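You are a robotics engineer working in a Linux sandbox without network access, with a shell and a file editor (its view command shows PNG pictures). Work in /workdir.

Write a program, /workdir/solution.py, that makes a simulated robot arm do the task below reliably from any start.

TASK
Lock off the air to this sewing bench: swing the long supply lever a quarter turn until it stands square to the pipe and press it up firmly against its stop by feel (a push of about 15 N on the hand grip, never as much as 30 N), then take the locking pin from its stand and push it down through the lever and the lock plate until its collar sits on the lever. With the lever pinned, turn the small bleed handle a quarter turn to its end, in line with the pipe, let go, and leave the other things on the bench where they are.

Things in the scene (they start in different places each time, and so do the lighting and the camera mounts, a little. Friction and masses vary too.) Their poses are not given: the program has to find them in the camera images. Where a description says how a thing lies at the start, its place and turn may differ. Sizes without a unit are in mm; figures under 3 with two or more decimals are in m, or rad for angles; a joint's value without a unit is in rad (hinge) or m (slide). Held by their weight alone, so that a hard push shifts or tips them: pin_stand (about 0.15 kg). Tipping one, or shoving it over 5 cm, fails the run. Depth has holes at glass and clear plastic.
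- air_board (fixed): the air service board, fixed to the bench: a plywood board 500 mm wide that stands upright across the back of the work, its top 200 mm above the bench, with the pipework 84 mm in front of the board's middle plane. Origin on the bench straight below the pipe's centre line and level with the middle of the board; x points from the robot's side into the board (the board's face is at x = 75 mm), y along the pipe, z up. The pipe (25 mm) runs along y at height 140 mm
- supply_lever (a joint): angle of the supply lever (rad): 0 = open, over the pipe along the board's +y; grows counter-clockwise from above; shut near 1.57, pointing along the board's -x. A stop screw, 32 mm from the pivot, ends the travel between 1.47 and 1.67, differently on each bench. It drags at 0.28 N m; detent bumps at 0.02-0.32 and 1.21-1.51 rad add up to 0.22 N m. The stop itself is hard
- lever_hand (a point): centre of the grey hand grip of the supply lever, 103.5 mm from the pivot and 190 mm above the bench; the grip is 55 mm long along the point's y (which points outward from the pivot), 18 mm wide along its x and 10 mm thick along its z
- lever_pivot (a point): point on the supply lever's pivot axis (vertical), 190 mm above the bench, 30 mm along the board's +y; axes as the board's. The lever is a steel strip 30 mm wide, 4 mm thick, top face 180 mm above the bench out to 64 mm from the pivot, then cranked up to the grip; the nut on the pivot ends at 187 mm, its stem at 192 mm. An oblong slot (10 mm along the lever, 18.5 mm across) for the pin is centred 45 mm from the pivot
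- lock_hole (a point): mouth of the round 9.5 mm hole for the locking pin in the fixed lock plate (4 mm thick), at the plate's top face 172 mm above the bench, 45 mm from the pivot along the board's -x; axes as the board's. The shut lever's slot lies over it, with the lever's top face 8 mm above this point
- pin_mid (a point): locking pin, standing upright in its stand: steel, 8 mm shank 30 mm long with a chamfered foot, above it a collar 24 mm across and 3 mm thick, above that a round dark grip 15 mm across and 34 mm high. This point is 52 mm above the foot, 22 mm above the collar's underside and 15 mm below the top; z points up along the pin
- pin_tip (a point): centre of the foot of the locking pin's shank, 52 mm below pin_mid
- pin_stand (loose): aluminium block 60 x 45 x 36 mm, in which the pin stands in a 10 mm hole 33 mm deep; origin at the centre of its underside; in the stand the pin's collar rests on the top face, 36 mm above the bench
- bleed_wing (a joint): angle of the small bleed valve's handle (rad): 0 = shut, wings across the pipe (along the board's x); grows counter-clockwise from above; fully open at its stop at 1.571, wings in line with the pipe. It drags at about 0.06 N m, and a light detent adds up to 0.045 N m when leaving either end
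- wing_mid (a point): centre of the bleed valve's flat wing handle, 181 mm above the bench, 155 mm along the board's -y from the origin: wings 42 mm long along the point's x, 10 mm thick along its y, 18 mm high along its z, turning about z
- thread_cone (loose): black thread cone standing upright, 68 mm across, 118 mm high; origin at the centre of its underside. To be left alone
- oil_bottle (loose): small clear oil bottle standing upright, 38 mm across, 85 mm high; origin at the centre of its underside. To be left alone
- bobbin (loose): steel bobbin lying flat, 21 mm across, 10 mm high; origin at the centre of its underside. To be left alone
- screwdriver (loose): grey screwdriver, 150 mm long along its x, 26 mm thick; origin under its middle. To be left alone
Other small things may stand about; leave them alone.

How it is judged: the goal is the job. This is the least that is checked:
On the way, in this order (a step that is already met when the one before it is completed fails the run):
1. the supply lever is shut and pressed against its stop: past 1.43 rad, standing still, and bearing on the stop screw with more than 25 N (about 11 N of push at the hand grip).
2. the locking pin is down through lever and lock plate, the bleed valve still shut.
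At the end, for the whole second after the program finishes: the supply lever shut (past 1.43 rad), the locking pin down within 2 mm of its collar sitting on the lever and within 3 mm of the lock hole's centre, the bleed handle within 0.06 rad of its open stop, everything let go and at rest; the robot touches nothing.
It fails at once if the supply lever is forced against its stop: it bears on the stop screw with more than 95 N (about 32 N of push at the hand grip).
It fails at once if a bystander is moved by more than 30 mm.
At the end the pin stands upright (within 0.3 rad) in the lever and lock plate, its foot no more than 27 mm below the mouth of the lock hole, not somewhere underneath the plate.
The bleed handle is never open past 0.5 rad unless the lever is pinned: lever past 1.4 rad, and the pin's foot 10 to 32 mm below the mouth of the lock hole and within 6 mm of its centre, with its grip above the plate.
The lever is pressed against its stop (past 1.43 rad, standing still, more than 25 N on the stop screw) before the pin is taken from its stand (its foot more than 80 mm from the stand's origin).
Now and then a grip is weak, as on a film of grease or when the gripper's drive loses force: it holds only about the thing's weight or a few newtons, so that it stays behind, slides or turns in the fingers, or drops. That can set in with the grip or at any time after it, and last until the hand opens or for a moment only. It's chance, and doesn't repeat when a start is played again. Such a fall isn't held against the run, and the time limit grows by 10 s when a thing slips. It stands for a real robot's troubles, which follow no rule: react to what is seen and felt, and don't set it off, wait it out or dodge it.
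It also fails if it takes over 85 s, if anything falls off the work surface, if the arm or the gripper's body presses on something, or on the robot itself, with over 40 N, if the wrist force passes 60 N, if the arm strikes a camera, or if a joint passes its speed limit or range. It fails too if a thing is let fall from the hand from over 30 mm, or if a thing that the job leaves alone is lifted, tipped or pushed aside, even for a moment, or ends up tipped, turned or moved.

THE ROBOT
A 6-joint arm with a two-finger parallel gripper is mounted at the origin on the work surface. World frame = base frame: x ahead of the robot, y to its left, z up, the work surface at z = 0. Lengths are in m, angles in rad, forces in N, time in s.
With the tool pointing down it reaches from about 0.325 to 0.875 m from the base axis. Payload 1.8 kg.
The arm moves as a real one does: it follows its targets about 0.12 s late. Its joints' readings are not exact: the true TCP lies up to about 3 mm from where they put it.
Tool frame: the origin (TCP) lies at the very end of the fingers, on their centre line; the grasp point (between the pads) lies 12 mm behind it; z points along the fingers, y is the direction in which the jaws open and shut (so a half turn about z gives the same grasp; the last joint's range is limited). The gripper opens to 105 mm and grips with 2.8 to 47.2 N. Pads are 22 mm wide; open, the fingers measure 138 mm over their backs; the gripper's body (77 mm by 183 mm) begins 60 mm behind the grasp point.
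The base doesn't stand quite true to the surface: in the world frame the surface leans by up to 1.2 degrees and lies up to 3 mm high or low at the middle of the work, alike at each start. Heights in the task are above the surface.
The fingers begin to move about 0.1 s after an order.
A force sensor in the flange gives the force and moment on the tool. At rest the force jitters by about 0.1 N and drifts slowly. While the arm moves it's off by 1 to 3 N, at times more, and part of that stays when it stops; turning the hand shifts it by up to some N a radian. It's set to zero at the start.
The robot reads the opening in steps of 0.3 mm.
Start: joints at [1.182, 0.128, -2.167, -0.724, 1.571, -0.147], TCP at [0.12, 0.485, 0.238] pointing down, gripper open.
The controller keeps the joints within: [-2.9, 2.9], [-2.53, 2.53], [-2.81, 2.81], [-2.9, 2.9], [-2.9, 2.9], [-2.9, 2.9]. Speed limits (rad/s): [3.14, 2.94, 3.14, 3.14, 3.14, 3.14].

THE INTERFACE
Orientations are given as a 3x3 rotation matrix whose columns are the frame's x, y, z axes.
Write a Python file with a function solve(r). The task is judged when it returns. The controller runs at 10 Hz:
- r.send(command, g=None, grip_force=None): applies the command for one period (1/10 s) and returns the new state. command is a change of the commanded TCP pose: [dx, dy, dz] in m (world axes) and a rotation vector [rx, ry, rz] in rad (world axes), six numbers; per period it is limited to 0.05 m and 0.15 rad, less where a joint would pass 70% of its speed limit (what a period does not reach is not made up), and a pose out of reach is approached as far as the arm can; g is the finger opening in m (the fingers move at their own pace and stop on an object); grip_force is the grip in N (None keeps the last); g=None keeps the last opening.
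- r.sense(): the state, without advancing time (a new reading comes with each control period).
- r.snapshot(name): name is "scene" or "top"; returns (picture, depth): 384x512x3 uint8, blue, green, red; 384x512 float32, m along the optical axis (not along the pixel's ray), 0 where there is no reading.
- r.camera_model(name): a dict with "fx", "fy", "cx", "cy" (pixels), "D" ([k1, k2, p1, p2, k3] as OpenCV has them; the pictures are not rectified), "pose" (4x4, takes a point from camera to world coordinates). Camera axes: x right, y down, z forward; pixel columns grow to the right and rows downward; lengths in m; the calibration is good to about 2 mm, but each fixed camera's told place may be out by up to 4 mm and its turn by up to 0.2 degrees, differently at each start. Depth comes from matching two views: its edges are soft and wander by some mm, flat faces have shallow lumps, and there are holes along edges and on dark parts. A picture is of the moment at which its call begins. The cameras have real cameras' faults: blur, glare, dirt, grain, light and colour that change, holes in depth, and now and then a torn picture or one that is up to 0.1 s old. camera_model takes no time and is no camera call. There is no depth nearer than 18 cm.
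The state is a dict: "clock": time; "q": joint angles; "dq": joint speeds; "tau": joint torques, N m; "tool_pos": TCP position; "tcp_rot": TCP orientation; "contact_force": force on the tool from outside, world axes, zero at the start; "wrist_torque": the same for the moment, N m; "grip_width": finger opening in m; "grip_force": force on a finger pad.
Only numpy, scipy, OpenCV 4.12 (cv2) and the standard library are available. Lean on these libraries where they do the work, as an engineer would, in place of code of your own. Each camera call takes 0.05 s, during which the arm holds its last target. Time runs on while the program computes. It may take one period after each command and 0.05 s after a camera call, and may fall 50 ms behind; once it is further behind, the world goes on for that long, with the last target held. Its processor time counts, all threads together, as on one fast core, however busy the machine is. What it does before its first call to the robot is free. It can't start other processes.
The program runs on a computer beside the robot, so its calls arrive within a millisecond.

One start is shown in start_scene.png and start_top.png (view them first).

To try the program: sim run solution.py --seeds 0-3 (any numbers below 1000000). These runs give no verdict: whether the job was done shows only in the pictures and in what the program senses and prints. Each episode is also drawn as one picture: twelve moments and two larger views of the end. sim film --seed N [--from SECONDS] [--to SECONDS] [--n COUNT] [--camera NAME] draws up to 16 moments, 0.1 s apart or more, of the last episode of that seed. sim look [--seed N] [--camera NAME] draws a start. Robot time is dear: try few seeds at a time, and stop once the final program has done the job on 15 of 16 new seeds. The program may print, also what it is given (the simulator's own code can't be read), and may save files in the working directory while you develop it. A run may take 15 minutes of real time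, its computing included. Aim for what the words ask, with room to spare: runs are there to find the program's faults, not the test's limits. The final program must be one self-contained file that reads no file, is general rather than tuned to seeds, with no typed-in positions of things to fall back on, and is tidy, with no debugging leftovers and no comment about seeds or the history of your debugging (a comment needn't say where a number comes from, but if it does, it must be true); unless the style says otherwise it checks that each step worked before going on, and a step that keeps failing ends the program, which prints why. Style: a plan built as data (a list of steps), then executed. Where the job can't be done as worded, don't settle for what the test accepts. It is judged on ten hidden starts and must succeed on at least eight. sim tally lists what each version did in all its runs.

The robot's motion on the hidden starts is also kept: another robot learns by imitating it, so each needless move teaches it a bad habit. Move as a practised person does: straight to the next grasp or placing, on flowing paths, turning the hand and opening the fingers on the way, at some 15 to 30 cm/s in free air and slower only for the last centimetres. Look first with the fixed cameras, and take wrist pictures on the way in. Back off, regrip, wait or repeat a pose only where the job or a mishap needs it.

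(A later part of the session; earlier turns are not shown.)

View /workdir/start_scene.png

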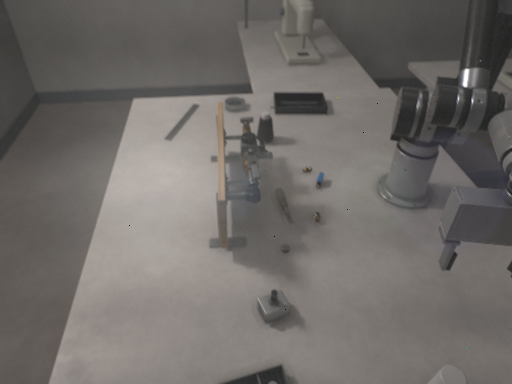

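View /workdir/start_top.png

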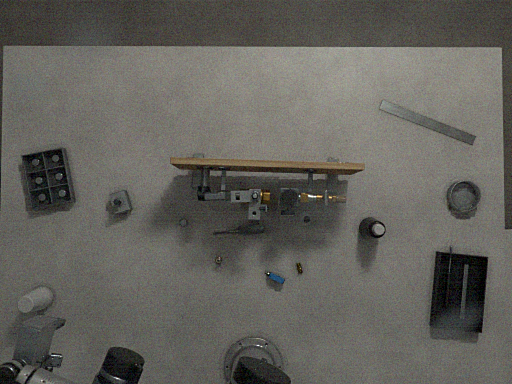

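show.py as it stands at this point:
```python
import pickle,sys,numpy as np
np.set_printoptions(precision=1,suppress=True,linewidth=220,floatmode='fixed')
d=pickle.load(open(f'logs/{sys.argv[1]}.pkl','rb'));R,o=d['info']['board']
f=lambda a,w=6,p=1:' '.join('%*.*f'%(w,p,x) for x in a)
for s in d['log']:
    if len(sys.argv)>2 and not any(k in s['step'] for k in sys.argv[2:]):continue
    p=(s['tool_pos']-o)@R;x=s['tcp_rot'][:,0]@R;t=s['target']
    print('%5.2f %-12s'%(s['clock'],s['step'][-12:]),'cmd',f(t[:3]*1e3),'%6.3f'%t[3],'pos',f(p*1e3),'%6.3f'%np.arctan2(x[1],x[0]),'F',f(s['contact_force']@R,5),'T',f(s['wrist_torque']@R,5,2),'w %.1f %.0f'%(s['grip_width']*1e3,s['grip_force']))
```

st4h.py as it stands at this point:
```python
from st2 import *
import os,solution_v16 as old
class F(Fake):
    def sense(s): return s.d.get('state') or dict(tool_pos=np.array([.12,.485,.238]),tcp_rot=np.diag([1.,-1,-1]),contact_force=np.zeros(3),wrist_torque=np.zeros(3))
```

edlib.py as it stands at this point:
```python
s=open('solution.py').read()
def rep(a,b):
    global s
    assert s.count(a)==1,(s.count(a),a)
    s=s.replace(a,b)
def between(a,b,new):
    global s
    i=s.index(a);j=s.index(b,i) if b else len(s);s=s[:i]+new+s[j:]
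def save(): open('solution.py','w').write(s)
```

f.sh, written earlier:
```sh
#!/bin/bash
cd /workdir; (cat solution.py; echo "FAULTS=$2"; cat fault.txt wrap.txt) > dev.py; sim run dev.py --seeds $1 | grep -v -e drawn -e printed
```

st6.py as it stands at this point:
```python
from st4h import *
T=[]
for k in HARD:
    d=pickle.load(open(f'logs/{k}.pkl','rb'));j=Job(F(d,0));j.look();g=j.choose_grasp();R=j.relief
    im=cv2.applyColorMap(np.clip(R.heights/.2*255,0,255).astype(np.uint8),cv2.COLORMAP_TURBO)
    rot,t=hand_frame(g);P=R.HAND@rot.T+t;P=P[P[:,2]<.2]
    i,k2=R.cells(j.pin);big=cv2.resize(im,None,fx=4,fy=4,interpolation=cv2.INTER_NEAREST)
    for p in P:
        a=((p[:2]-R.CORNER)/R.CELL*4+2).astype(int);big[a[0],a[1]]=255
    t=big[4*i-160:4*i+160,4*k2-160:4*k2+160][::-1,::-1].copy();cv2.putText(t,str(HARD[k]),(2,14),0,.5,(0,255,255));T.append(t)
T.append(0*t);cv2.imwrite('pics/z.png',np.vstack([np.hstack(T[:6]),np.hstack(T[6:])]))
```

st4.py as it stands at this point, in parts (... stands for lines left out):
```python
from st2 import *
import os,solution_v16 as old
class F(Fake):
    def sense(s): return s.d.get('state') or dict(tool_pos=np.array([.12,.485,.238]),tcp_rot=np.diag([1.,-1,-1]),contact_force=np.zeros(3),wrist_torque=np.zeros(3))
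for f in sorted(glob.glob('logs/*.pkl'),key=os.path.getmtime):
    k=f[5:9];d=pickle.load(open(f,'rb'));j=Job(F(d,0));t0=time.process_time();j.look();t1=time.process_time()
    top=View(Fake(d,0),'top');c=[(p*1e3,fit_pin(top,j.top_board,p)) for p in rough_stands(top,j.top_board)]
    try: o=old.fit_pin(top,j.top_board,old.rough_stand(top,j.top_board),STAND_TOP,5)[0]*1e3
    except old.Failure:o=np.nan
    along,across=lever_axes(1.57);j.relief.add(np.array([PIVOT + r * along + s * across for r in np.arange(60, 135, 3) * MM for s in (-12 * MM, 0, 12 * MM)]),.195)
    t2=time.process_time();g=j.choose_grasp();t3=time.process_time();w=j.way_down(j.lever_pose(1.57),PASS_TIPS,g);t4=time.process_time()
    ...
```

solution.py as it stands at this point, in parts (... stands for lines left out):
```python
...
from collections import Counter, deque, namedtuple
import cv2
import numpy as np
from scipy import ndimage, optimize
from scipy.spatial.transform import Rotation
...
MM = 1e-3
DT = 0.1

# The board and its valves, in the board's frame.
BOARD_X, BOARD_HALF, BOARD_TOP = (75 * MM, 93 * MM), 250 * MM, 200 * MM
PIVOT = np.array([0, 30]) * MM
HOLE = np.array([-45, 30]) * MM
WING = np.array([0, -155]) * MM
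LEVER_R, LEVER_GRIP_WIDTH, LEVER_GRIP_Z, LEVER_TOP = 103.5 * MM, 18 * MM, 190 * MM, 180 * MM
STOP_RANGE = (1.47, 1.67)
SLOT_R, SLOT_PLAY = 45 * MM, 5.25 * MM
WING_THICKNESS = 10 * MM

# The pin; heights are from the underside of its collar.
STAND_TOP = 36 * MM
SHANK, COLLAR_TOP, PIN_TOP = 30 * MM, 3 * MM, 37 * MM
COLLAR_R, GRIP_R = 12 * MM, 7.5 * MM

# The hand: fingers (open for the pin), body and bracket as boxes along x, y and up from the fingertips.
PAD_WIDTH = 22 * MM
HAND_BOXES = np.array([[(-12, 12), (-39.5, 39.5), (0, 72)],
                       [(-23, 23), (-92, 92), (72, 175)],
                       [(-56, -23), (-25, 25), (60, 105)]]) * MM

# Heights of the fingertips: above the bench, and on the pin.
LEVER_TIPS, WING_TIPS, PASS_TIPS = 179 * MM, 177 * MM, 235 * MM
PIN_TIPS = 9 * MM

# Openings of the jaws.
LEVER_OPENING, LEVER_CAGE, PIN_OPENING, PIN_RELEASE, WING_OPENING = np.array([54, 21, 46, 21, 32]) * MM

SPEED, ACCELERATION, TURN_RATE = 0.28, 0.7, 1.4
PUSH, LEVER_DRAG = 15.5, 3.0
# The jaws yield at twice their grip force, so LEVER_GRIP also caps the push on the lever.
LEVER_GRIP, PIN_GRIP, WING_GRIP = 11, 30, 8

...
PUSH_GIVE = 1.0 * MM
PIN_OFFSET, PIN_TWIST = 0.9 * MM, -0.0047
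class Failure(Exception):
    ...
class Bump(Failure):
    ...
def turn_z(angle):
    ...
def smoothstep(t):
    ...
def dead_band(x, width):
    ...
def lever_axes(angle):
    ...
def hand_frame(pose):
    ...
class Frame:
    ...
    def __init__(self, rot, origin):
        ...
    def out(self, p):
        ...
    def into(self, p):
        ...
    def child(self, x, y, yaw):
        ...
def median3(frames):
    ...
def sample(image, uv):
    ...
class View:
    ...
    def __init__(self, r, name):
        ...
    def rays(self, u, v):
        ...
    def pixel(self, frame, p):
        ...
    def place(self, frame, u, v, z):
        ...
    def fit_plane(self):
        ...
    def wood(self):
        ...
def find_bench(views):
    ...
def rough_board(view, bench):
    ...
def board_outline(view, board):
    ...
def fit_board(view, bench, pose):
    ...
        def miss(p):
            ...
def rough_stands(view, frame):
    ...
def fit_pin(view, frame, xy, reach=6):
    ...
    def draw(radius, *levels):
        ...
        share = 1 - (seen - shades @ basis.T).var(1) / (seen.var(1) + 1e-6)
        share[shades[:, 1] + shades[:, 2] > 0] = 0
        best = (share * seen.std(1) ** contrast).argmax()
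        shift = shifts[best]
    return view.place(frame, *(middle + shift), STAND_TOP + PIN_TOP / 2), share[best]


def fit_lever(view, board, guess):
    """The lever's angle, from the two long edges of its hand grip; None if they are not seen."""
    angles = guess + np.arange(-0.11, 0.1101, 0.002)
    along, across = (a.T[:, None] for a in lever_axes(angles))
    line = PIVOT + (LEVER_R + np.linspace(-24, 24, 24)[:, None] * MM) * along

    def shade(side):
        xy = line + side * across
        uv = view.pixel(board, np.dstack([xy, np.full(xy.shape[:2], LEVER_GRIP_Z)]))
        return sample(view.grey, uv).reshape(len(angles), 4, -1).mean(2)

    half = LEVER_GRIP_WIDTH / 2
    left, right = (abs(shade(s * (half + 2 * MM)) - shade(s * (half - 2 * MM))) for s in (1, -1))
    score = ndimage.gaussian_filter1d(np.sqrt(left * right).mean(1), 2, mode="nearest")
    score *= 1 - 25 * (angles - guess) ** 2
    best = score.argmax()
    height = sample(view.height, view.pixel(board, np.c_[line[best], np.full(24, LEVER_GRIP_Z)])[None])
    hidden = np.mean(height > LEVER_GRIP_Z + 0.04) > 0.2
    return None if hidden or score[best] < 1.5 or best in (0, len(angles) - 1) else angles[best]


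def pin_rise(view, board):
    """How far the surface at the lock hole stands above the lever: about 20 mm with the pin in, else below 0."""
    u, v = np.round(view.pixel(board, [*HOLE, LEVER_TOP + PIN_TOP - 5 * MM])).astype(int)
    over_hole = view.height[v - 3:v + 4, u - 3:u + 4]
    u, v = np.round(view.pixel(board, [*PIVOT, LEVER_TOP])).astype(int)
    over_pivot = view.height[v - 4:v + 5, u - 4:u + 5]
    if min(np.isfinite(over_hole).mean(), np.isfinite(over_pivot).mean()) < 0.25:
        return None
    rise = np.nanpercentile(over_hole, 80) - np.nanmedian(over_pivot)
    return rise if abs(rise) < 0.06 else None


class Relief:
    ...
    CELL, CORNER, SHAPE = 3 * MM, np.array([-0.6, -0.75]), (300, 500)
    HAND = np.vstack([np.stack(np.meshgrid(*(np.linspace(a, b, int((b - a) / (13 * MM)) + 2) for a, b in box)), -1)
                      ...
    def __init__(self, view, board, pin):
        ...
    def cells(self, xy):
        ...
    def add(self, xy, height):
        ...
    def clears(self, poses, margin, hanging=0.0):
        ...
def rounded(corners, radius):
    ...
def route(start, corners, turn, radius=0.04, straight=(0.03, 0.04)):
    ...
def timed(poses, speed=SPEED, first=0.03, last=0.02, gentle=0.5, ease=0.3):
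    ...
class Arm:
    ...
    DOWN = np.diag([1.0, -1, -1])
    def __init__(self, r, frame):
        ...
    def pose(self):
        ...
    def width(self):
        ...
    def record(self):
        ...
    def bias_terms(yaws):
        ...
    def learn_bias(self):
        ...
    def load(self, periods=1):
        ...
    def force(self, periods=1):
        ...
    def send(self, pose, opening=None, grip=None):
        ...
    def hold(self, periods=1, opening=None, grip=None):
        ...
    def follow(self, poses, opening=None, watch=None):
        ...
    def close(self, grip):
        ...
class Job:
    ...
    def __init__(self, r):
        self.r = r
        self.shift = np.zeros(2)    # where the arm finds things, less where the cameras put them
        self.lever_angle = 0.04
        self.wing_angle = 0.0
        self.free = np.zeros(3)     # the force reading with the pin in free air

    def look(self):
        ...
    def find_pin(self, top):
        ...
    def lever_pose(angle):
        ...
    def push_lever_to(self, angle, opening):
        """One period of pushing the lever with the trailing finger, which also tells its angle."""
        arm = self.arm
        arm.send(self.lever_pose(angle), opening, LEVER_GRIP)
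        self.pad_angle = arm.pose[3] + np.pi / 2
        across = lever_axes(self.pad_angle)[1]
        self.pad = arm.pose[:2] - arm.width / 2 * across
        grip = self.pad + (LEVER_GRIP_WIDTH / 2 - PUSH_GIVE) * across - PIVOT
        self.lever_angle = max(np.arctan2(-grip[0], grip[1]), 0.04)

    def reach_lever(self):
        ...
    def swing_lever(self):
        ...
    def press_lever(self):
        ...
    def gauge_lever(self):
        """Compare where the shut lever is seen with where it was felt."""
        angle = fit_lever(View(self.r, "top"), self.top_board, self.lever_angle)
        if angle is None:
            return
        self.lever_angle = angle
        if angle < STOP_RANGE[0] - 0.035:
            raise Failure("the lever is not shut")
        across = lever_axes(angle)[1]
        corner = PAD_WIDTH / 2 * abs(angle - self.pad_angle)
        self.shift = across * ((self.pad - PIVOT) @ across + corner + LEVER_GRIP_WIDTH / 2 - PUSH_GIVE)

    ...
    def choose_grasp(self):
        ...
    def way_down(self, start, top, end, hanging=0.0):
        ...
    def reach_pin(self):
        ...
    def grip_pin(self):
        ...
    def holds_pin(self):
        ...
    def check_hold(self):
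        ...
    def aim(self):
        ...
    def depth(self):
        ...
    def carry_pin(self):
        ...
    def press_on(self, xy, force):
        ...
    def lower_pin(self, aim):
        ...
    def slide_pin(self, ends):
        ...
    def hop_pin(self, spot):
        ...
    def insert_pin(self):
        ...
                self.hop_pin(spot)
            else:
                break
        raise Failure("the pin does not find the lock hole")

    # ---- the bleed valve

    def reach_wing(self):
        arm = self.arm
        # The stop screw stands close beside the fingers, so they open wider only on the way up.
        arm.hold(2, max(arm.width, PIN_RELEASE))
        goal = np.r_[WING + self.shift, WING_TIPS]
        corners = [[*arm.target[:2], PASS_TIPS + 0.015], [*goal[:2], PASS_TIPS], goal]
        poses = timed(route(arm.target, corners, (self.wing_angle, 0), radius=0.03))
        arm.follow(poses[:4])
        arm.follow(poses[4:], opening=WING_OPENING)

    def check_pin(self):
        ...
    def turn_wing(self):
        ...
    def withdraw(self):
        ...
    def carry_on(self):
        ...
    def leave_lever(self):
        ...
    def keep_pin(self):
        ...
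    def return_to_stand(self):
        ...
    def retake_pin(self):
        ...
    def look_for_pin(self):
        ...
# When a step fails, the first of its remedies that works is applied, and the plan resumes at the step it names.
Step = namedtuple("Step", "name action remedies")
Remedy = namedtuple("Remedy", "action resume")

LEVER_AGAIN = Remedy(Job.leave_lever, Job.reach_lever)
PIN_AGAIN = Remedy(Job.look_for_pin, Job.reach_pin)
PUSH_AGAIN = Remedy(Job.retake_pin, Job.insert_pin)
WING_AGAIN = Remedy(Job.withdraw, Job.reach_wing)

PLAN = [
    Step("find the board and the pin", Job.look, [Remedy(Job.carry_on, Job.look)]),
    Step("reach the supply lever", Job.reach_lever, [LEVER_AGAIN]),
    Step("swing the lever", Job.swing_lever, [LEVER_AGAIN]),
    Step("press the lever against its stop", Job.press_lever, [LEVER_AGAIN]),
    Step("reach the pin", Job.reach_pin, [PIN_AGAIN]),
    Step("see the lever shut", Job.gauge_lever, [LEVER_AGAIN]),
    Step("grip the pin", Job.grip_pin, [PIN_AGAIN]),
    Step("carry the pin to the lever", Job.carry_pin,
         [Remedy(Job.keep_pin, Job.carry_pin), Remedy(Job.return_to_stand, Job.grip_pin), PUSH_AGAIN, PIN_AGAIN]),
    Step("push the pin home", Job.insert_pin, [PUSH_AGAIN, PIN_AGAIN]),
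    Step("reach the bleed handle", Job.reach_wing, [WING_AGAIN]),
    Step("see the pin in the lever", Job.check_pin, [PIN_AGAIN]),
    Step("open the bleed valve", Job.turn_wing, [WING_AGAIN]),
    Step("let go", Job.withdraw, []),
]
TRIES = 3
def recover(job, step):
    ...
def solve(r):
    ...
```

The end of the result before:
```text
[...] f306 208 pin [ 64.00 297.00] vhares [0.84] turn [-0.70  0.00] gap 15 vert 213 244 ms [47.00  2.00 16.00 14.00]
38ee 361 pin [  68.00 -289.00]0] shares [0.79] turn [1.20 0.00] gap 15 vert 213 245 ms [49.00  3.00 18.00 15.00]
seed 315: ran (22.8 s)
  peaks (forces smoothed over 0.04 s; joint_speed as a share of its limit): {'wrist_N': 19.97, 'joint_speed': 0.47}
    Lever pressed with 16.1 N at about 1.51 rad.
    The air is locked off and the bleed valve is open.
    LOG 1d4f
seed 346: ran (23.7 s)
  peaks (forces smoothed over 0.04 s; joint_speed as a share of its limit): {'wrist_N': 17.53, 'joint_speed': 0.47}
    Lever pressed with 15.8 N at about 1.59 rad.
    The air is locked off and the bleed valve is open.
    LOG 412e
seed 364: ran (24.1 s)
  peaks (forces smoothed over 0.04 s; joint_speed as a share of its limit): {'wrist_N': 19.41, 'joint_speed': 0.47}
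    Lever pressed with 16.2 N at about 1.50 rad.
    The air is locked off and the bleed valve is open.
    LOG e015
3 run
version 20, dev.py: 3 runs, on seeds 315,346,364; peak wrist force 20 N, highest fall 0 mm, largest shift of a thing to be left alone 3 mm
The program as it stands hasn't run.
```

```bash
cd /workdir && sed -i 's/np.array(\[54, 21, 46, 21, 32\])/np.array([54, 21, 42, 21, 32])/; s/(-39.5, 39.5)/(-37.5, 37.5)/' solution.py && OMP_NUM_THREADS=1 OPENBLAS_NUM_THREADS=1 python3 st4.py | cut -c1-30,70- | grep -e " 357" -e " 361" -e " 328"; python3 - <<'EOF'
import pickle,numpy as np
np.set_printoptions(precision=1,suppress=True)
for k in ['f306','6f73','4e1f','38ee','1d4f','412e','e015']:
    d=pickle.load(open(f'/workdir/logs/{k}.pkl','rb'));o=[]
    for st in('reach_pin','carry_pin','reach_wing'):
        F=np.array([s['contact_force'] for s in d['log'] if s['step'].startswith(st)])[2:];o.append(np.linalg.norm(F[2:]-F[:-2],axis=1).max())
    Q=np.array([s['q'] for s in d['log']])
    print(k,np.array(o),'shift',d['info']['shift']*1e3,'insert s',sum('insert' in s['step'] for s in d['log'])/10,'q',abs(Q).max(0))
EOF
./f.sh 361 "['stay']"; ./f.sh 328 "['slide15']"
```

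```text
6f73 328 pin [-44.00 164.00] vhares [0.94] turn [-0.10  0.20] gap 15 vert 212 244 ms [54.00  2.00 11.00  9.00]
4e1f 357 pin [ -41.00 -120.00]0] shares [0.93] turn [0.00 0.50] gap 6 vert 212 201 ms [57.00 25.00 12.00  6.00]
38ee 361 pin [  68.00 -289.00]0] shares [0.79] turn [1.20 0.00] gap 15 vert 213 245 ms [57.00  4.00 19.00 16.00]
f306 [3.1 2.7 3. ] shift [0.1 1.2] insert s 2.5 q [1.2 0.9 2.5 1.1 1.6 2. ]
6f73 [2.5 3.2 3.1] shift [0.  1.4] insert s 2.5 q [1.2 0.9 2.3 1.7 1.6 2. ]
4e1f [3.6 3.5 2.9] shift [-0.5  9.3] insert s 2.3 q [1.2 1.  2.6 2.1 2.  2.4]
38ee [2.8 4.4 3.1] shift [-0.1 -1.2] insert s 10.7 q [1.2 0.8 2.4 1.2 1.6 1.9]
1d4f [3.  3.1 3.3] shift [0.1 1.9] insert s 2.4 q [1.2 0.8 2.5 1.1 1.6 1.9]
412e [2.4 2.5 2.4] shift [ 0.  -0.6] insert s 2.4 q [1.2 0.7 2.4 1.3 1.6 1.9]
e015 [3.4 3.7 4.2] shift [0.1 3. ] insert s 2.5 q [1.2 0.8 2.6 1.1 1.6 2. ]
seed 361: ran (33.9 s)
  peaks (forces smoothed over 0.04 s; joint_speed as a share of its limit): {'wrist_N': 26.55, 'joint_speed': 0.47}
    Lever pressed with 15.0 N at about 1.46 rad.
    Could not carry the pin to the lever: the pin slipped from the fingers.
    The air is locked off and the bleed valve is open.
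    LOG 38ee
1 run
seed 328: stopped at 10.75 s: the program stopped with an error, or used up its computing time (10.75 s)
  peaks (forces smoothed over 0.04 s; joint_speed as a share of its limit): {'wrist_N': 17.41, 'joint_speed': 0.43}
    Traceback (most recent call last):
      File "/workdir/dev.py", line 1004, in solve
        try: _solve(w)
             ~~~~~~^^^
      File "/workdir/dev.py", line 943, in solve
        step.action(job)
        ~~~~~~~~~~~^^^^^
      File "/workdir/dev.py", line 691, in carry_pin
        arm.follow(poses[:descent], watch=self.check_hold)
        ~~~~~~~~~~^^^^^^^^^^^^^^^^^^^^^^^^^^^^^^^^^^^^^^^^
      File "/workdir/dev.py", line 491, in follow
        self.send(pose, opening)
        ~~~~~~~~~^^^^^^^^^^^^^^^
      File "/workdir/dev.py", line 971, in _fsend
        for i in range(10):_send(self,p+[0,0,h*min(1,i/5),0])
                                      ~^~~~~~~~~~~~~~~~~~~~~
    ValueError: operands could not be broadcast together with shapes (5,) (4,) 
    Lever pressed with 15.0 N at about 1.53 rad.
    LOG 6f73
1 run
```

```bash
cd /workdir && sed -i 's/h\*min(1,i\/5),0\]/h*min(1,i\/5),0,0]/' fault.txt && ./f.sh 328 "['slide15']"; python3 show.py 38ee insert | cut -c1-150 | tail -62; cat > g.py <<'EOF'
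from st4h import *
d=pickle.load(open('logs/38ee.pkl','rb'));I=d['info'];TB=Frame(*I['top_board']);B=Frame(*I['board'])
print((TB.origin-B.origin)*1e3,np.arctan2(TB.rot[1,0],TB.rot[0,0])-np.arctan2(B.rot[1,0],B.rot[0,0]),I['lever_angle'],I['pad_angle'],I['pad']*1e3,I['in_hand'] if 'in_hand' in I else None)
T=[]
for i,c,z in((0,I['pin'],.036),(6,[-.07,.03],.185),(9,[-.07,.03],.185)):
    v=View(Fake(d,i),'top');g=np.stack(np.meshgrid(np.arange(80,-80,-.3),np.arange(80,-80,-.3),indexing='ij'),-1)*1e-3+c
    uv=v.pixel(TB,np.dstack([g,np.full(g.shape[:2],z)]));im=cv2.remap(v.image,uv[...,0].astype('f4'),uv[...,1].astype('f4'),cv2.INTER_CUBIC);im[267,::4]=(0,0,255);im[::4,267]=(0,0,255);T.append(im)
cv2.imwrite('pics/z.png',np.clip(np.hstack(T),0,255).astype(np.uint8))
EOF
python3 g.py
```

View /workdir/pics/z.png

```text
seed 328: ran (28.7 s)
  peaks (forces smoothed over 0.04 s; joint_speed as a share of its limit): {'wrist_N': 26.89, 'joint_speed': 0.47}
    Lever pressed with 15.0 N at about 1.53 rad.
    Could not push the pin home: the pin stops short, or has slid in the fingers.
    The air is locked off and the bleed valve is open.
    LOG 6f73
1 run
20.75 _pin/hop_pin cmd  -46.6   32.4  230.9  0.000 pos  -49.4   31.8  220.0  0.003 F  -4.2   0.5  -1.0 T -0.01  0.02 -0.14 w 14.3 30
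20.85 _pin/hop_pin cmd  -44.2   31.8  230.9  0.000 pos  -48.7   31.9  224.5  0.002 F  -5.0  -0.1  -0.8 T  0.00  0.01 -0.14 w 14.3 30
20.95 _pin/hop_pin cmd  -41.8   31.3  230.9  0.000 pos  -45.5   32.5  229.2  0.002 F  -3.1   0.2  -1.2 T  0.02 -0.02 -0.12 w 14.3 30
21.05 _pin/hop_pin cmd  -40.6   31.0  230.9  0.000 pos  -43.0   32.9  231.6  0.002 F  -4.7   0.8  -0.6 T  0.00  0.00 -0.16 w 14.3 30
21.15 pin/press_on cmd  -39.9   30.3  229.3  0.000 pos  -41.4   33.2  233.3  0.001 F  -4.2   0.9  -1.3 T  0.01 -0.01 -0.15 w 14.3 30
21.25 pin/press_on cmd  -39.9   29.9  227.7  0.000 pos  -41.2   33.2  232.8  0.004 F  -4.3   0.8  -1.5 T  0.04  0.00 -0.16 w 14.3 30
21.35 pin/press_on cmd  -40.0   29.7  226.1  0.000 pos  -41.1   32.2  230.1  0.003 F  -4.8   1.5  -1.1 T  0.01  0.02 -0.16 w 14.3 30
21.45 pin/press_on cmd  -40.1   29.9  224.5  0.000 pos  -39.3   31.5  229.0  0.002 F  -4.1   0.6  -1.3 T  0.02 -0.01 -0.14 w 14.3 30
21.55 pin/press_on cmd  -40.8   30.2  222.9  0.000 pos  -37.7   31.2  228.3  0.001 F  -3.7   0.9  -0.7 T  0.00 -0.01 -0.14 w 14.3 30
21.65 pin/press_on cmd  -41.4   30.5  221.3  0.000 pos  -38.4   31.1  226.2  0.001 F  -3.6   1.2  -0.2 T -0.03  0.02 -0.13 w 14.3 30
21.75 pin/press_on cmd  -41.7   30.7  219.7  0.000 pos  -39.9   30.8  223.7  0.001 F  -3.6   0.6  -0.5 T  0.00  0.01 -0.14 w 14.3 30
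21.85 pin/press_on cmd  -41.4   30.9  218.1  0.000 pos  -40.6   30.7  221.6  0.001 F  -3.6   0.1  -0.7 T -0.01  0.02 -0.11 w 14.3 30
21.95 pin/press_on cmd  -41.0   31.0  216.5  0.000 pos  -40.6   30.8  219.8  0.001 F  -3.8   1.1  -0.3 T  0.01  0.00 -0.13 w 14.3 30
22.05 pin/press_on cmd  -40.8   31.1  214.9  0.000 pos  -39.0   31.1  219.6  0.001 F  -5.5   0.9   9.5 T -0.07  0.34 -0.15 w 14.3 30
22.15 pin/press_on cmd  -41.7   30.8  214.9  0.000 pos  -37.7   31.3  219.5  0.000 F  -5.4   0.7  12.1 T -0.08  0.42 -0.14 w 14.3 30
22.25 pin/press_on cmd  -42.6   30.4  214.9  0.000 pos  -37.8   31.3  219.4  0.000 F  -5.6   0.8  16.6 T -0.05  0.37 -0.14 w 14.3 30
22.35 pin/press_on cmd  -43.6   30.0  214.9  0.000 pos  -38.0   31.3  219.4  0.000 F  -5.1   1.2  20.6 T -0.03  0.31 -0.14 w 14.3 30
22.45 pin/press_on cmd  -44.5   29.8  215.2  0.000 pos  -38.1   31.2  219.3  0.000 F  -4.8   0.6  25.1 T -0.01  0.22 -0.13 w 14.3 30
22.55 pin/press_on cmd  -45.3   29.1  216.2  0.000 pos  -38.4   31.2  219.3  0.000 F  -3.7   1.6  24.3 T  0.11 -0.01 -0.12 w 14.3 30
22.65 pin/press_on cmd  -45.3   29.1  217.0  0.000 pos  -39.5   31.0  219.4  0.000 F  -0.8   2.5  14.4 T  0.38 -0.61 -0.11 w 14.3 30
22.75 pin/press_on cmd  -44.4   29.5  217.0  0.000 pos  -40.0   30.9  219.5  0.000 F  -1.5   1.5   9.7 T  0.12 -0.46 -0.13 w 14.3 30
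22.85 pin/press_on cmd  -43.4   29.4  217.0  0.000 pos  -40.0   30.9  219.5  0.000 F  -1.7   1.3  10.1 T  0.12 -0.47 -0.13 w 14.3 30
22.95 pin/press_on cmd  -42.4   29.3  217.0  0.000 pos  -40.0   30.9  219.4  0.000 F  -1.4   1.1  13.1 T  0.16 -0.53 -0.12 w 14.3 30
23.05 _pin/hop_pin cmd  -42.4   29.3  222.3  0.000 pos  -40.2   30.8  219.3  0.000 F  -1.0   1.9  18.9 T  0.21 -0.64 -0.13 w 14.3 30
23.15 _pin/hop_pin cmd  -40.2   30.9  227.3  0.000 pos  -41.4   30.6  219.6  0.001 F  -2.0   1.4   7.6 T  0.07 -0.38 -0.12 w 14.3 30
23.25 _pin/hop_pin cmd  -40.2   30.9  230.9  0.000 pos  -43.4   30.2  220.0  0.001 F  -3.8   0.9  -1.7 T  0.01  0.01 -0.14 w 14.3 30
23.35 _pin/hop_pin cmd  -43.9   31.3  230.9  0.000 pos  -42.9   30.3  224.3 -0.000 F  -3.8   1.0  -1.4 T  0.02 -0.04 -0.14 w 14.3 30
23.45 _pin/hop_pin cmd  -47.7   31.8  230.9  0.000 pos  -42.9   30.2  229.4 -0.002 F  -4.3   1.2  -1.3 T  0.02  0.00 -0.14 w 14.3 30
23.55 _pin/hop_pin cmd  -49.5   32.0  230.9  0.000 pos  -42.6   30.2  234.3 -0.005 F  -3.3   0.6  -1.3 T  0.03 -0.04 -0.11 w 14.3 30
23.65 pin/press_on cmd  -50.2   32.7  229.3  0.000 pos  -45.4   30.0  234.2 -0.006 F  -3.3  -0.0  -1.0 T -0.00  0.00 -0.13 w 14.3 30
23.75 pin/press_on cmd  -50.6   33.0  227.7  0.000 pos  -48.8   31.2  231.5 -0.004 F  -4.1   0.1  -0.9 T  0.01  0.00 -0.15 w 14.3 30
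23.85 pin/press_on cmd  -50.3   32.8  226.1  0.000 pos  -50.5   32.2  230.3 -0.002 F  -4.0   0.4  -1.9 T  0.02  0.01 -0.12 w 14.3 30
23.95 pin/press_on cmd  -49.5   32.3  224.5  0.000 pos  -49.9   32.9  230.5 -0.001 F  -4.1   0.2  -0.8 T  0.01  0.00 -0.14 w 14.3 30
24.05 pin/press_on cmd  -49.4   31.8  222.9  0.000 pos  -49.5   33.0  228.1 -0.001 F  -3.8   1.0  -1.0 T  0.01  0.00 -0.14 w 14.3 30
24.15 pin/press_on cmd  -49.5   31.5  221.3  0.000 pos  -49.6   33.0  224.9 -0.001 F  -3.5   0.6  -1.2 T -0.00  0.01 -0.14 w 14.3 30
24.25 pin/press_on cmd  -49.5   31.3  219.7  0.000 pos  -49.7   33.0  222.6 -0.000 F  -3.9   1.2  -0.7 T -0.00  0.01 -0.14 w 14.3 30
24.35 pin/press_on cmd  -49.4   31.2  218.1  0.000 pos  -49.8   33.0  221.0  0.001 F  -4.3   1.0  -1.4 T  0.01 -0.01 -0.16 w 14.3 30
24.45 pin/press_on cmd  -49.4   31.2  216.5  0.000 pos  -49.7   33.1  219.4  0.002 F  -4.4   1.1  -0.9 T  0.00  0.02 -0.16 w 14.3 30
24.55 pin/press_on cmd  -49.4   31.2  214.9  0.000 pos  -49.7   33.1  217.7  0.002 F  -4.6   0.6  -0.2 T -0.01  0.05 -0.13 w 14.3 30
24.65 pin/press_on cmd  -49.4   31.1  213.3  0.000 pos  -48.8   33.3  217.2  0.002 F  -7.8  -0.2   8.7 T -0.19  0.76 -0.15 w 14.3 30
24.75 pin/press_on cmd  -50.3   30.7  213.3  0.000 pos  -48.1   33.4  216.9  0.002 F  -9.4  -0.3  14.4 T -0.27  1.19 -0.15 w 14.3 30
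24.85 pin/press_on cmd  -51.2   30.4  213.3  0.000 pos  -48.3   33.4  216.8  0.003 F  -8.5  -0.1  16.4 T -0.18  1.10 -0.13 w 14.3 30
24.95 pin/press_on cmd  -52.2   30.1  213.3  0.000 pos  -48.6   33.3  216.6  0.003 F  -8.0  -0.1  19.2 T -0.12  0.96 -0.12 w 14.3 30
25.05 pin/press_on cmd  -53.1   29.8  213.4  0.000 pos  -48.9   33.3  216.3  0.003 F  -7.5   0.6  22.1 T -0.07  0.83 -0.12 w 14.3 30
25.15 pin/press_on cmd  -54.1   29.5  213.9  0.000 pos  -49.2   33.2  216.1  0.004 F  -6.9   1.0  24.2 T  0.02  0.62 -0.13 w 14.3 30
25.25 pin/press_on cmd  -55.1   29.3  214.8  0.000 pos  -52.4   32.6  213.3  0.004 F  -4.0   1.4  -2.2 T  0.01  0.04 -0.15 w 14.3 30
25.35 pin/press_on cmd  -53.0   32.4  213.2  0.000 pos  -53.9   32.3  212.7  0.004 F  -1.1   0.8  -1.6 T -0.03 -0.63 -0.13 w 14.3 30
25.45 pin/press_on cmd  -52.9   32.4  211.6  0.000 pos  -53.9   32.3  212.7  0.004 F  -1.2   0.3  -0.8 T -0.02 -0.66 -0.13 w 14.3 30
25.55 pin/press_on cmd  -52.9   32.4  210.0  0.000 pos  -54.0   32.3  212.6  0.001 F  -1.0   0.4  -1.3 T -0.01 -0.66 -0.13 w 14.3 30
25.65 pin/press_on cmd  -52.7   32.4  208.4  0.000 pos  -54.0   32.3  212.1  0.000 F  -0.5   0.5  -1.3 T -0.03 -0.72 -0.13 w 14.3 30
25.75 pin/press_on cmd  -52.5   32.4  206.8  0.000 pos  -53.2   32.5  210.6  0.000 F  -3.4   0.8  -1.1 T  0.00 -0.11 -0.14 w 14.3 30
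25.85 pin/press_on cmd  -52.2   32.4  205.2  0.000 pos  -52.2   32.7  208.7 -0.000 F  -3.6   1.3  -1.2 T  0.01 -0.00 -0.13 w 14.3 30
25.95 pin/press_on cmd  -52.5   32.3  203.6  0.000 pos  -51.2   32.9  207.2 -0.000 F  -3.0   0.7  -1.0 T  0.01 -0.02 -0.11 w 14.3 30
26.05 pin/press_on cmd  -53.0   32.2  201.2  0.000 pos  -51.9   32.8  205.0 -0.000 F  -3.6   0.7  -0.8 T  0.00  0.01 -0.13 w 14.3 30
26.15 pin/press_on cmd  -53.0   32.1  198.8  0.000 pos  -52.4   32.7  202.7 -0.000 F  -3.8   0.6  -0.9 T -0.00  0.01 -0.12 w 14.3 30
26.25 pin/press_on cmd  -52.8   32.2  196.4  0.000 pos  -52.6   32.7  200.3 -0.000 F  -3.7   0.1  -0.4 T -0.03 -0.03 -0.13 w 14.3 30
26.35 pin/press_on cmd  -52.6   32.2  194.0  0.000 pos  -52.5   32.8  197.7 -0.000 F  -3.7   0.7  -0.3 T -0.04 -0.02 -0.14 w 14.3 30
26.45 pin/press_on cmd  -52.5   32.2  192.4  0.000 pos  -52.5   32.8  195.2 -0.000 F  -2.9   0.4  -0.8 T -0.01 -0.04 -0.12 w 14.3 30
26.55 pin/press_on cmd  -52.5   32.1  190.8  0.000 pos  -52.5   32.8  193.2 -0.000 F  -3.5   0.7  -1.1 T -0.02 -0.03 -0.13 w 14.3 30
26.65 pin/press_on cmd  -52.5   32.1  189.2  0.000 pos  -52.4   32.9  191.8 -0.000 F  -4.5   0.7  -0.8 T -0.01 -0.01 -0.15 w 14.3 30
26.75 pin/press_on cmd  -52.5   32.1  187.6  0.000 pos  -52.4   32.9  190.3 -0.000 F  -4.3   0.4  -0.6 T -0.01 -0.00 -0.14 w 14.3 30
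26.85 pin/press_on cmd  -52.5   32.1  186.0  0.000 pos  -51.5   33.1  189.7 -0.000 F  -5.6   0.6   7.1 T -0.09  0.24 -0.16 w 14.3 30
[-2.25 -2.35 -0.02] -0.0011368174764242456 1.4578119069230129 1.5123976389992164 [-102.34   49.03] -0.0014207958550891966
```

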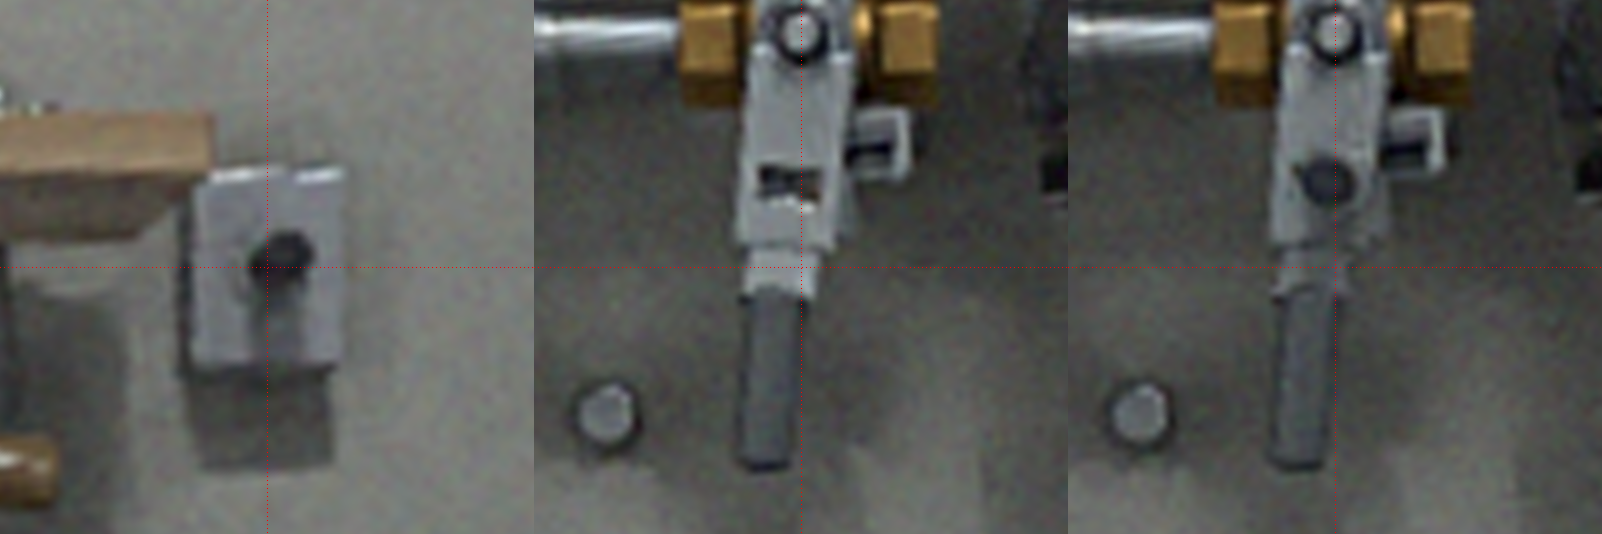

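```bash
cd /workdir && cat > lv.py <<'EOF'
from st4h import *
def fit2(view, board, guess, parts):
    angles = guess + np.arange(-0.11, 0.1101, 0.002)
    along, across = (a.T[:, None] for a in lever_axes(angles))
    def edge(r0,r1,side,z,n):
        line = PIVOT + np.linspace(r0,r1,6*n)[:, None] * along
        def shade(s):
            xy = line + s * across
            uv = view.pixel(board, np.dstack([xy, np.full(xy.shape[:2], z)]))
            return sample(view.grey, uv).reshape(len(angles), n, -1).mean(2)
        return abs(shade(side+2*MM)-shade(side-2*MM))
    sc=np.hstack([np.sqrt(edge(r0*MM,r1*MM,h*MM,z*MM,n)*edge(r0*MM,r1*MM,-h*MM,z*MM,n)) for r0,r1,h,z,n in parts]).mean(1)
    sc=ndimage.gaussian_filter1d(sc,2,mode='nearest')*(1 - 25 * (angles - guess) ** 2)
    return angles[sc.argmax()]
G=(79.5,127.5,9,190,4);N=(67,75,10,188,1);S=(48,62,15,180,1)
V={'grip':[G],'g+n':[G,N],'g+s':[G,S],'g+n+s':[G,N,S],'n':[N]}
out=[]
for f in sorted(glob.glob('logs/*.pkl'),key=os.path.getmtime):
    d=pickle.load(open(f,'rb'));I=d['info']
    if 'tips' not in I or 'pad' not in I or 'pad_angle' not in I: continue
    B=Frame(*I['board']);TB=Frame(*I['top_board'])
    L=[s for s in d['log'] if 'insert' in s['step']]
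    if not L: continue
    P=np.array([B.into(s['tool_pos']) for s in L]);F=np.array([s['contact_force']@B.rot for s in L]);F-=F[:3].mean(0)
    dep=.21+I['tips']-P[:,2];m=(dep>.012)&(dep<.0285)&(F[:,2]<2)
    if not m.any(): continue
    y=P[m][-3:,1].mean()+F[m][-3:,1].mean()/4e3-HOLE[1]
    across=lever_axes(I['pad_angle'])[1];grip=I['pad']+(LEVER_GRIP_WIDTH / 2 - PUSH_GIVE)*across-PIVOT;guess=np.arctan2(-grip[0],grip[1])
    v=View(Fake(d,6),'top');e=[]
    for p in V.values():
        a=fit2(v,TB,guess,p);ac=lever_axes(a)[1];sh=ac*((I['pad']-PIVOT)@ac+PAD_WIDTH/2*abs(a-I['pad_angle'])+LEVER_GRIP_WIDTH/2-PUSH_GIVE);e.append((y-sh[1])*1e3)
    print(f[5:9],'%.1f'%(y*1e3),np.array(e));out.append(e)
o=np.array(out);print(list(V),o.mean(0),o.std(0),abs(o).max(0))
EOF
OMP_NUM_THREADS=1 python3 lv.py
```

```text
7cdd 0.7 [ 0.38  0.38  0.38  0.38 -0.76]
f292 0.6 [-0.35 -0.58 -0.35 -0.58 -1.49]
e84f -2.2 [-0.25 -0.25 -0.02 -0.25 -0.94]
6841 0.6 [-0.21 -0.21 -0.21 -0.21 -0.90]
6fa5 5.2 [-0.54 -0.54 -0.32 -0.32 -0.77]
bc8d -0.8 [-4.03 -4.03 -4.03 -3.80 -3.80]
db3d 2.3 [-0.29 -0.52 -0.29 -0.29 -0.52]
6aed -1.5 [ 0.48  0.25  0.25  0.25 -0.43]
74ef 1.5 [1.54 1.54 1.54 1.54 1.31]
0d1b 2.5 [-0.76 -0.76 -0.76 -0.76 -1.67]
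e063 -2.6 [-0.15 -0.15 -0.15 -0.15 -0.15]
138a -0.3 [ 0.24  0.01  0.01  0.01 -0.44]
07e7 0.0 [0.45 0.45 0.22 0.45 0.45]
0b4b -1.2 [-0.61 -0.61 -0.61 -0.61 -0.84]
e949 -2.8 [-0.56 -0.56 -0.56 -0.56 -0.33]
e76e 0.8 [ 1.17  0.94  0.94  0.72 -0.43]
c19d 7.4 [0.53 0.53 0.34 0.34 0.34]
6e17 0.4 [0.35 0.35 0.35 0.35 0.58]
839b -0.3 [-0.15 -0.15 -0.15 -0.15 -0.61]
7af7 5.6 [0.18 0.18 0.18 0.18 0.63]
0eea -6.3 [-3.18 -3.18 -3.18 -3.18 -2.72]
4e1f 8.9 [-0.35 -0.35 -0.35 -0.35  1.99]
f306 1.5 [ 0.30  0.30  0.30  0.07 -0.16]
1d4f 2.2 [ 0.29  0.29  0.29  0.29 -0.40]
412e -0.4 [ 0.26  0.03  0.26  0.03 -0.66]
e015 2.9 [-0.10 -0.10 -0.10 -0.10 -0.56]
38ee 2.9 [ 4.12 -0.68  1.38  1.15  0.23]
['grip', 'g+n', 'g+s', 'g+n+s', 'n'] [-0.05 -0.27 -0.17 -0.20 -0.48] [1.37 1.08 1.11 1.06 1.11] [4.12 4.03 4.03 3.80 3.80]
```

```bash
cd /workdir && cat > e16.py <<'EOF'
from edlib import *
between("def fit_lever","def pin_rise",'''def fit_lever(view, board, guess):
    """The lever's angle, from the long edges of its steel strip and its hand grip; None if they are not seen."""
    angles = guess + np.arange(-0.11, 0.1101, 0.002)
    along, across = (a.T[:, None] for a in lever_axes(angles))
    # Six points on the strip, then four times six on the grip.
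    radii = np.r_[np.linspace(48, 62, 6) * MM, LEVER_R + np.linspace(-24, 24, 24) * MM][:, None]
    half, top = np.repeat([[LEVER_WIDTH / 2, LEVER_GRIP_WIDTH / 2], [LEVER_TOP, LEVER_GRIP_Z]], [6, 24], axis=1)

    def pixels(side):
        xy = PIVOT + radii * along + side[:, None] * across
        return view.pixel(board, np.dstack([xy, np.broadcast_to(top, xy.shape[:2])]))

    def shade(side):
        return sample(view.grey, pixels(side)).reshape(len(angles), -1, 6).mean(2)

    left, right = (abs(shade(s * (half + 2 * MM)) - shade(s * (half - 2 * MM))) for s in (1, -1))
    score = ndimage.gaussian_filter1d(np.sqrt(left * right).mean(1), 2, mode="nearest")
    score *= 1 - 25 * (angles - guess) ** 2
    best = score.argmax()
    hidden = np.mean(sample(view.height, pixels(0 * half))[best] > LEVER_GRIP_Z + 0.04) > 0.2
    return None if hidden or score[best] < 1.5 or best in (0, len(angles) - 1) else angles[best]


''')
rep("LEVER_R, LEVER_GRIP_WIDTH, LEVER_GRIP_Z, LEVER_TOP = 103.5 * MM, 18 * MM, 190 * MM, 180 * MM\n","LEVER_WIDTH, LEVER_TOP = 30 * MM, 180 * MM\nLEVER_R, LEVER_GRIP_WIDTH, LEVER_GRIP_Z = 103.5 * MM, 18 * MM, 190 * MM\n")
rep("STOP_RANGE[0] - 0.035","STOP_RANGE[0] - 0.05")
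save()
EOF
python3 e16.py; sed -i 's/a=fit2(v,TB,guess,p);/a=fit_lever(v,TB,guess) if p==[N] else fit2(v,TB,guess,p);a=np.nan if a is None else a;/' lv.py; OMP_NUM_THREADS=1 python3 lv.py | tail -12; awk 'length>120{print FILENAME": "FNR}' solution.py; sed -n 1,110p solution.py; sed -n '/^class Relief/,/^def timed/p;/# ---- the pin/,/def press_on/p' solution.py
```

```text
c19d 7.4 [0.53 0.53 0.34 0.34 0.34]
6e17 0.4 [0.35 0.35 0.35 0.35 0.35]
839b -0.3 [-0.15 -0.15 -0.15 -0.15 -0.15]
7af7 5.6 [0.18 0.18 0.18 0.18 0.18]
0eea -6.3 [-3.18 -3.18 -3.18 -3.18 -3.18]
4e1f 8.9 [-0.35 -0.35 -0.35 -0.35 -0.35]
f306 1.5 [0.30 0.30 0.30 0.07 0.30]
1d4f 2.2 [0.29 0.29 0.29 0.29 0.29]
412e -0.4 [0.26 0.03 0.26 0.03 0.26]
e015 2.9 [-0.10 -0.10 -0.10 -0.10 -0.10]
38ee 2.9 [ 4.12 -0.68  1.38  1.15  1.38]
['grip', 'g+n', 'g+s', 'g+n+s', 'n'] [-0.05 -0.27 -0.17 -0.20 -0.17] [1.37 1.08 1.11 1.06 1.11] [4.12 4.03 4.03 3.80 4.03]
"""Lock off the air supply: shut the lever, pin it, open the bleed valve.

The two fixed cameras give the board and the pin. Their error along the pipe is removed by touching
the lever at its stop; their error across it is the same at the stand and at the lock hole, and
cancels when the hand has the same heading at both. What is left is found by feel.

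A hand pose is [x, y, z, yaw, lean] of the fingertips in the board's frame. At yaw 0 the jaws close
along y; lean tips the top of the hand back about the jaws' axis, to get past the pipework.
"""
from collections import Counter, deque, namedtuple

import cv2
import numpy as np
from scipy import ndimage, optimize
from scipy.spatial.transform import Rotation

cv2.setNumThreads(1)
MM = 1e-3
DT = 0.1

# The board and its valves, in the board's frame.
BOARD_X, BOARD_HALF, BOARD_TOP = (75 * MM, 93 * MM), 250 * MM, 200 * MM
PIVOT = np.array([0, 30]) * MM
HOLE = np.array([-45, 30]) * MM
WING = np.array([0, -155]) * MM
LEVER_WIDTH, LEVER_TOP = 30 * MM, 180 * MM
LEVER_R, LEVER_GRIP_WIDTH, LEVER_GRIP_Z = 103.5 * MM, 18 * MM, 190 * MM
STOP_RANGE = (1.47, 1.67)
SLOT_R, SLOT_PLAY = 45 * MM, 5.25 * MM
WING_THICKNESS = 10 * MM

# The pin; heights are from the underside of its collar.
STAND_TOP = 36 * MM
SHANK, COLLAR_TOP, PIN_TOP = 30 * MM, 3 * MM, 37 * MM
COLLAR_R, GRIP_R = 12 * MM, 7.5 * MM

# The hand: fingers (open for the pin), body and bracket as boxes along x, y and up from the fingertips.
PAD_WIDTH = 22 * MM
HAND_BOXES = np.array([[(-12, 12), (-37.5, 37.5), (0, 72)],
                       [(-23, 23), (-92, 92), (72, 175)],
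                       [(-56, -23), (-25, 25), (60, 105)]]) * MM

# Heights of the fingertips: above the bench, and on the pin.
LEVER_TIPS, WING_TIPS, PASS_TIPS = 179 * MM, 177 * MM, 235 * MM
PIN_TIPS = 9 * MM

# Openings of the jaws.
LEVER_OPENING, LEVER_CAGE, PIN_OPENING, PIN_RELEASE, WING_OPENING = np.array([54, 21, 42, 21, 32]) * MM

SPEED, ACCELERATION, TURN_RATE = 0.28, 0.7, 1.4
PUSH, LEVER_DRAG = 15.5, 3.0
# The jaws yield at twice their grip force, so LEVER_GRIP also caps the push on the lever.
LEVER_GRIP, PIN_GRIP, WING_GRIP = 11, 30, 8

# Measured in this cell: how far hand and lever give under the push, and how much further along x the
# arm finds the pin than the top camera puts it (an offset, and a share of its y from the lock hole).
PUSH_GIVE = 1.0 * MM
PIN_OFFSET, PIN_TWIST = 0.9 * MM, -0.0047


class Failure(Exception):
    """A step did not work; the message says why."""


class Bump(Failure):
    """The hand met something where the way should have been free."""


# ---------------------------------------------------------------- geometry

def turn_z(angle):
    c, s = np.cos(angle), np.sin(angle)
    return np.array([[c, -s, 0], [s, c, 0], [0, 0, 1.0]])


def smoothstep(t):
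    t = np.clip(t, 0, 1)
    return t * t * (3 - 2 * t)


def dead_band(x, width):
    return np.sign(x) * np.maximum(np.abs(x) - width, 0)


def lever_axes(angle):
    """Unit vectors along the lever and in the direction in which it shuts."""
    c, s = np.cos(angle), np.sin(angle)
    return np.array([-s, c]), np.array([-c, -s])


def hand_frame(pose):
    """The hand's turn from upright and its TCP; it leans so that the pads' lowest edge stays at the pose."""
    rot = Rotation.from_euler("ZY", pose[..., 3:] * [1, -1]).as_matrix()
    yaw, lift = pose[..., 3:4], PAD_WIDTH / 2 * np.sin(pose[..., 4:])
    return rot, pose[..., :3] + lift * np.concatenate([np.cos(yaw), np.sin(yaw), np.ones_like(yaw)], -1)


class Frame:
    """A rigid frame in the world."""

    def __init__(self, rot, origin):
        self.rot, self.origin = rot, np.asarray(origin, float)

    def out(self, p):
        return np.asarray(p) @ self.rot.T + self.origin

    def into(self, p):
        return (np.asarray(p) - self.origin) @ self.rot

    def child(self, x, y, yaw):
class Relief:
    """The heights of all that stands on the bench but for the pin's stand, on a grid in the board's frame."""

    CELL, CORNER, SHAPE = 3 * MM, np.array([-0.6, -0.75]), (300, 500)
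    HAND = np.vstack([np.stack(np.meshgrid(*(np.linspace(a, b, int((b - a) / (13 * MM)) + 2) for a, b in box)), -1)
                      .reshape(-1, 3) for box in HAND_BOXES])

    def __init__(self, view, board, pin):
        self.heights, self.grown = np.zeros(self.SHAPE, np.float32), {}
        seen = np.nan_to_num(view.height)
        # Holes beside something low are clear plastic, and as high as its cap.
        beside = cv2.dilate(seen, np.ones((11, 11)))
        seen = np.where(~view.valid & (beside < 0.1), beside, seen)
        # Depth blurs edges: the skirt of a tall thing is left out, and the rest counts as high as its neighbours.
        skirt = seen < 0.55 * cv2.dilate(seen, np.ones((17, 17)))
        v, u = np.nonzero((seen > 0.025) & (seen < BOARD_TOP + 0.02) & ~skirt)
        z = np.minimum(cv2.dilate(seen, np.ones((5, 5)))[v, u], BOARD_TOP)
        xy = view.place(board, u.astype(float), v.astype(float), z[:, None])
        stand = (np.linalg.norm(xy - pin, axis=1) < 42 * MM) & (seen[v, u] < STAND_TOP + PIN_TOP + 5 * MM)
        robot = board.out(np.c_[xy, z])[:, 0] < 0.24
        self.add(xy[~stand & ~robot], z[~stand & ~robot])
        self.add(np.array([[x, y] for x in BOARD_X for y in np.linspace(-BOARD_HALF, BOARD_HALF, 170)]), BOARD_TOP)

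    def cells(self, xy):
        index = np.clip(np.rint((xy - self.CORNER) / self.CELL).astype(int), 0, np.array(self.SHAPE) - 1)
        return index[..., 0], index[..., 1]

    def add(self, xy, height):
        np.maximum.at(self.heights, self.cells(xy), np.float32(height))
        self.grown.clear()

    def clears(self, poses, margin, hanging=0.0):
        """For each pose, whether the hand and what hangs below it stay margin away from everything."""
        if margin not in self.grown:
            size = 2 * round(margin / self.CELL) + 1
            self.grown[margin] = cv2.dilate(self.heights, cv2.getStructuringElement(cv2.MORPH_ELLIPSE, (size, size)))
        rot, tips = hand_frame(poses)
        points = np.concatenate([self.HAND @ rot.transpose(0, 2, 1) + tips[:, None],
                                 poses[:, None, :3] - [0, 0, hanging]], axis=1)
        return (points[..., 2] > self.grown[margin][self.cells(points[..., :2])] + margin).all(1)


# ---------------------------------------------------------------- moving

def rounded(corners, radius):
    """Closely spaced points along a polyline whose corners are rounded off."""
    corners = np.asarray(corners, float)
    corners = corners[np.r_[True, np.linalg.norm(np.diff(corners, axis=0), axis=1) > 1e-5]]
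    lengths = np.linalg.norm(np.diff(corners, axis=0), axis=1)
    room = lengths / 2
    room[[0, -1]] = lengths[[0, -1]]
    t = np.linspace(0, 1, 20)[:, None]
    pieces = [corners[:1]]
    for i in range(1, len(corners) - 1):
        enter, leave = (corners[i] + (corners[j] - corners[i]) * min(radius, 0.99 * room[k]) / lengths[k]
                        for j, k in ((i - 1, i - 1), (i + 1, i)))
        pieces.append((1 - t) ** 2 * enter + 2 * t * (1 - t) * corners[i] + t ** 2 * leave)
    p = np.vstack(pieces + [corners[-1:]])
    s = np.r_[0, np.cumsum(np.linalg.norm(np.diff(p, axis=0), axis=1))]
    even = np.linspace(0, s[-1], max(int(s[-1] / (2 * MM)), 10))
    return np.stack([np.interp(even, s, c) for c in p.T], 1)


def route(start, corners, turn, radius=0.04, straight=(0.03, 0.04)):
    """Poses from start past the corners; the hand goes to turn = (yaw, lean), but not on the straight ends."""
    p = rounded([start[:3], *corners], radius)
    s = np.r_[0, np.cumsum(np.linalg.norm(np.diff(p, axis=0), axis=1))]
    first, last = np.multiply(straight, min(1, 0.75 * s[-1] / sum(straight)))
    share = ndimage.gaussian_filter1d(np.clip((s - first) / (s[-1] - first - last), 0, 1), 4, mode="nearest")
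    share = (share - share[0]) / (share[-1] - share[0])
    return np.c_[p, start[3:] + np.outer(share, turn - start[3:])]


def timed(poses, speed=SPEED, first=0.03, last=0.02, gentle=0.5, ease=0.3):
    # ---- the pin

    def choose_grasp(self):
        """The pose at the pin with the least turn and lean that leaves the hand room."""
        place = np.r_[self.pin + self.shift, STAND_TOP + PIN_TIPS]
        turns = [(yaw / 10, lean / 10) for yaw in range(-15, 16) for lean in range(7)]
        poses = np.array([[*place, *turn] for turn in sorted(turns, key=lambda t: abs(t[0]) + 3.1 * t[1])])
        for margin in np.array([15, 12, 9, 6, 3]) * MM:
            for batch in np.array_split(poses, 14):
                fits = self.relief.clears(batch, margin)
                if fits.any():
                    return batch[fits.argmax()]
        raise Failure("there is no room for the hand at the pin")

    def way_down(self, start, top, end, hanging=0.0):
        """The lowest clear way from start, over the valves, up to height top and down to end, near the bench."""
        high, span = np.r_[start[:2], top], np.r_[(end - start)[:2], 0]
        for z in np.linspace(min(end[2] + 0.08, top), top, 4):
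            for share in (0.0, 0.3, 0.55):
                poses = route(start, [high, high + share * span, [*end[:2], z], end[:3]], end[3:])
                left = np.linalg.norm(poses[:, :2] - start[:2], axis=1) > 25 * MM
                arrived = np.linalg.norm((poses - end) * [1, 1, 0, 0.1, 0.1], axis=1) < 3 * MM
                if self.relief.clears(poses[left & ~arrived][::6], 21 * MM, hanging).all():
                    return poses
        return route(start, [high, [*end[:2], top], end[:3]], end[3:], straight=(0.03, abs(top - end[2] - 0.025)))

    def reach_pin(self):
        arm = self.arm
        self.grasp = self.choose_grasp()
        arm.follow(timed(self.way_down(arm.target, max(PASS_TIPS, arm.target[2]), self.grasp)), opening=PIN_OPENING)

    def grip_pin(self):
        arm, pin = self.arm, self.pin + self.shift
        if np.linalg.norm(pin - arm.target[:2]) > 2 * MM:
            arm.send(pin)
        arm.close(PIN_GRIP)
        if not self.holds_pin():
            raise Failure("the fingers did not close on the pin's grip")
        self.in_hand = (pin - arm.pose[:2]) @ turn_z(self.grasp[3])[:2, 0]
        self.tips = arm.pose[2] - STAND_TOP
        self.weakest = PIN_GRIP

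    def holds_pin(self):
        return abs(self.arm.width - 2 * GRIP_R) < 2.5 * MM

    def check_hold(self):
        if self.arm.width < 2 * GRIP_R - 2.5 * MM:
            raise Failure("the pin slipped from the fingers")
        self.weakest = min(self.weakest, self.arm.state["grip_force"])

    def aim(self):
        return HOLE + self.shift - [self.in_hand, 0]

    def depth(self):
        """How far the pin's foot is below the top of the lever, if it has not slid in the fingers."""
        return LEVER_TOP + SHANK + self.tips - self.arm.pose[2]

    def carry_pin(self):
        arm = self.arm
        goal = np.r_[self.aim(), LEVER_TOP + SHANK + self.tips + 8 * MM, 0, self.grasp[4]]
        poses = timed(self.way_down(goal, goal[2] + 0.04, arm.target, SHANK + self.tips)[::-1], gentle=0.15)
        descent = np.flatnonzero(poses[:, 2] > goal[2] + 18 * MM)[-1] + 1
        try:
            arm.follow(poses[:descent], watch=self.check_hold)
            # After a lapse of the grip the pin may hang lower, so the rest of the way is then felt.
            if self.weakest > 0.7 * PIN_GRIP or arm.state["grip_force"] < 0.9 * PIN_GRIP:
                arm.follow(poses[descent:], watch=self.check_hold)
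        except Bump:
            if np.linalg.norm(arm.pose[:2] - goal[:2]) > 12 * MM:
                raise
            # The pin has slid down in the fingers and met the lever early.
            self.tips -= min(self.depth(), 0)
            self.hop_pin(goal[:2])

    def press_on(self, xy, force):
```

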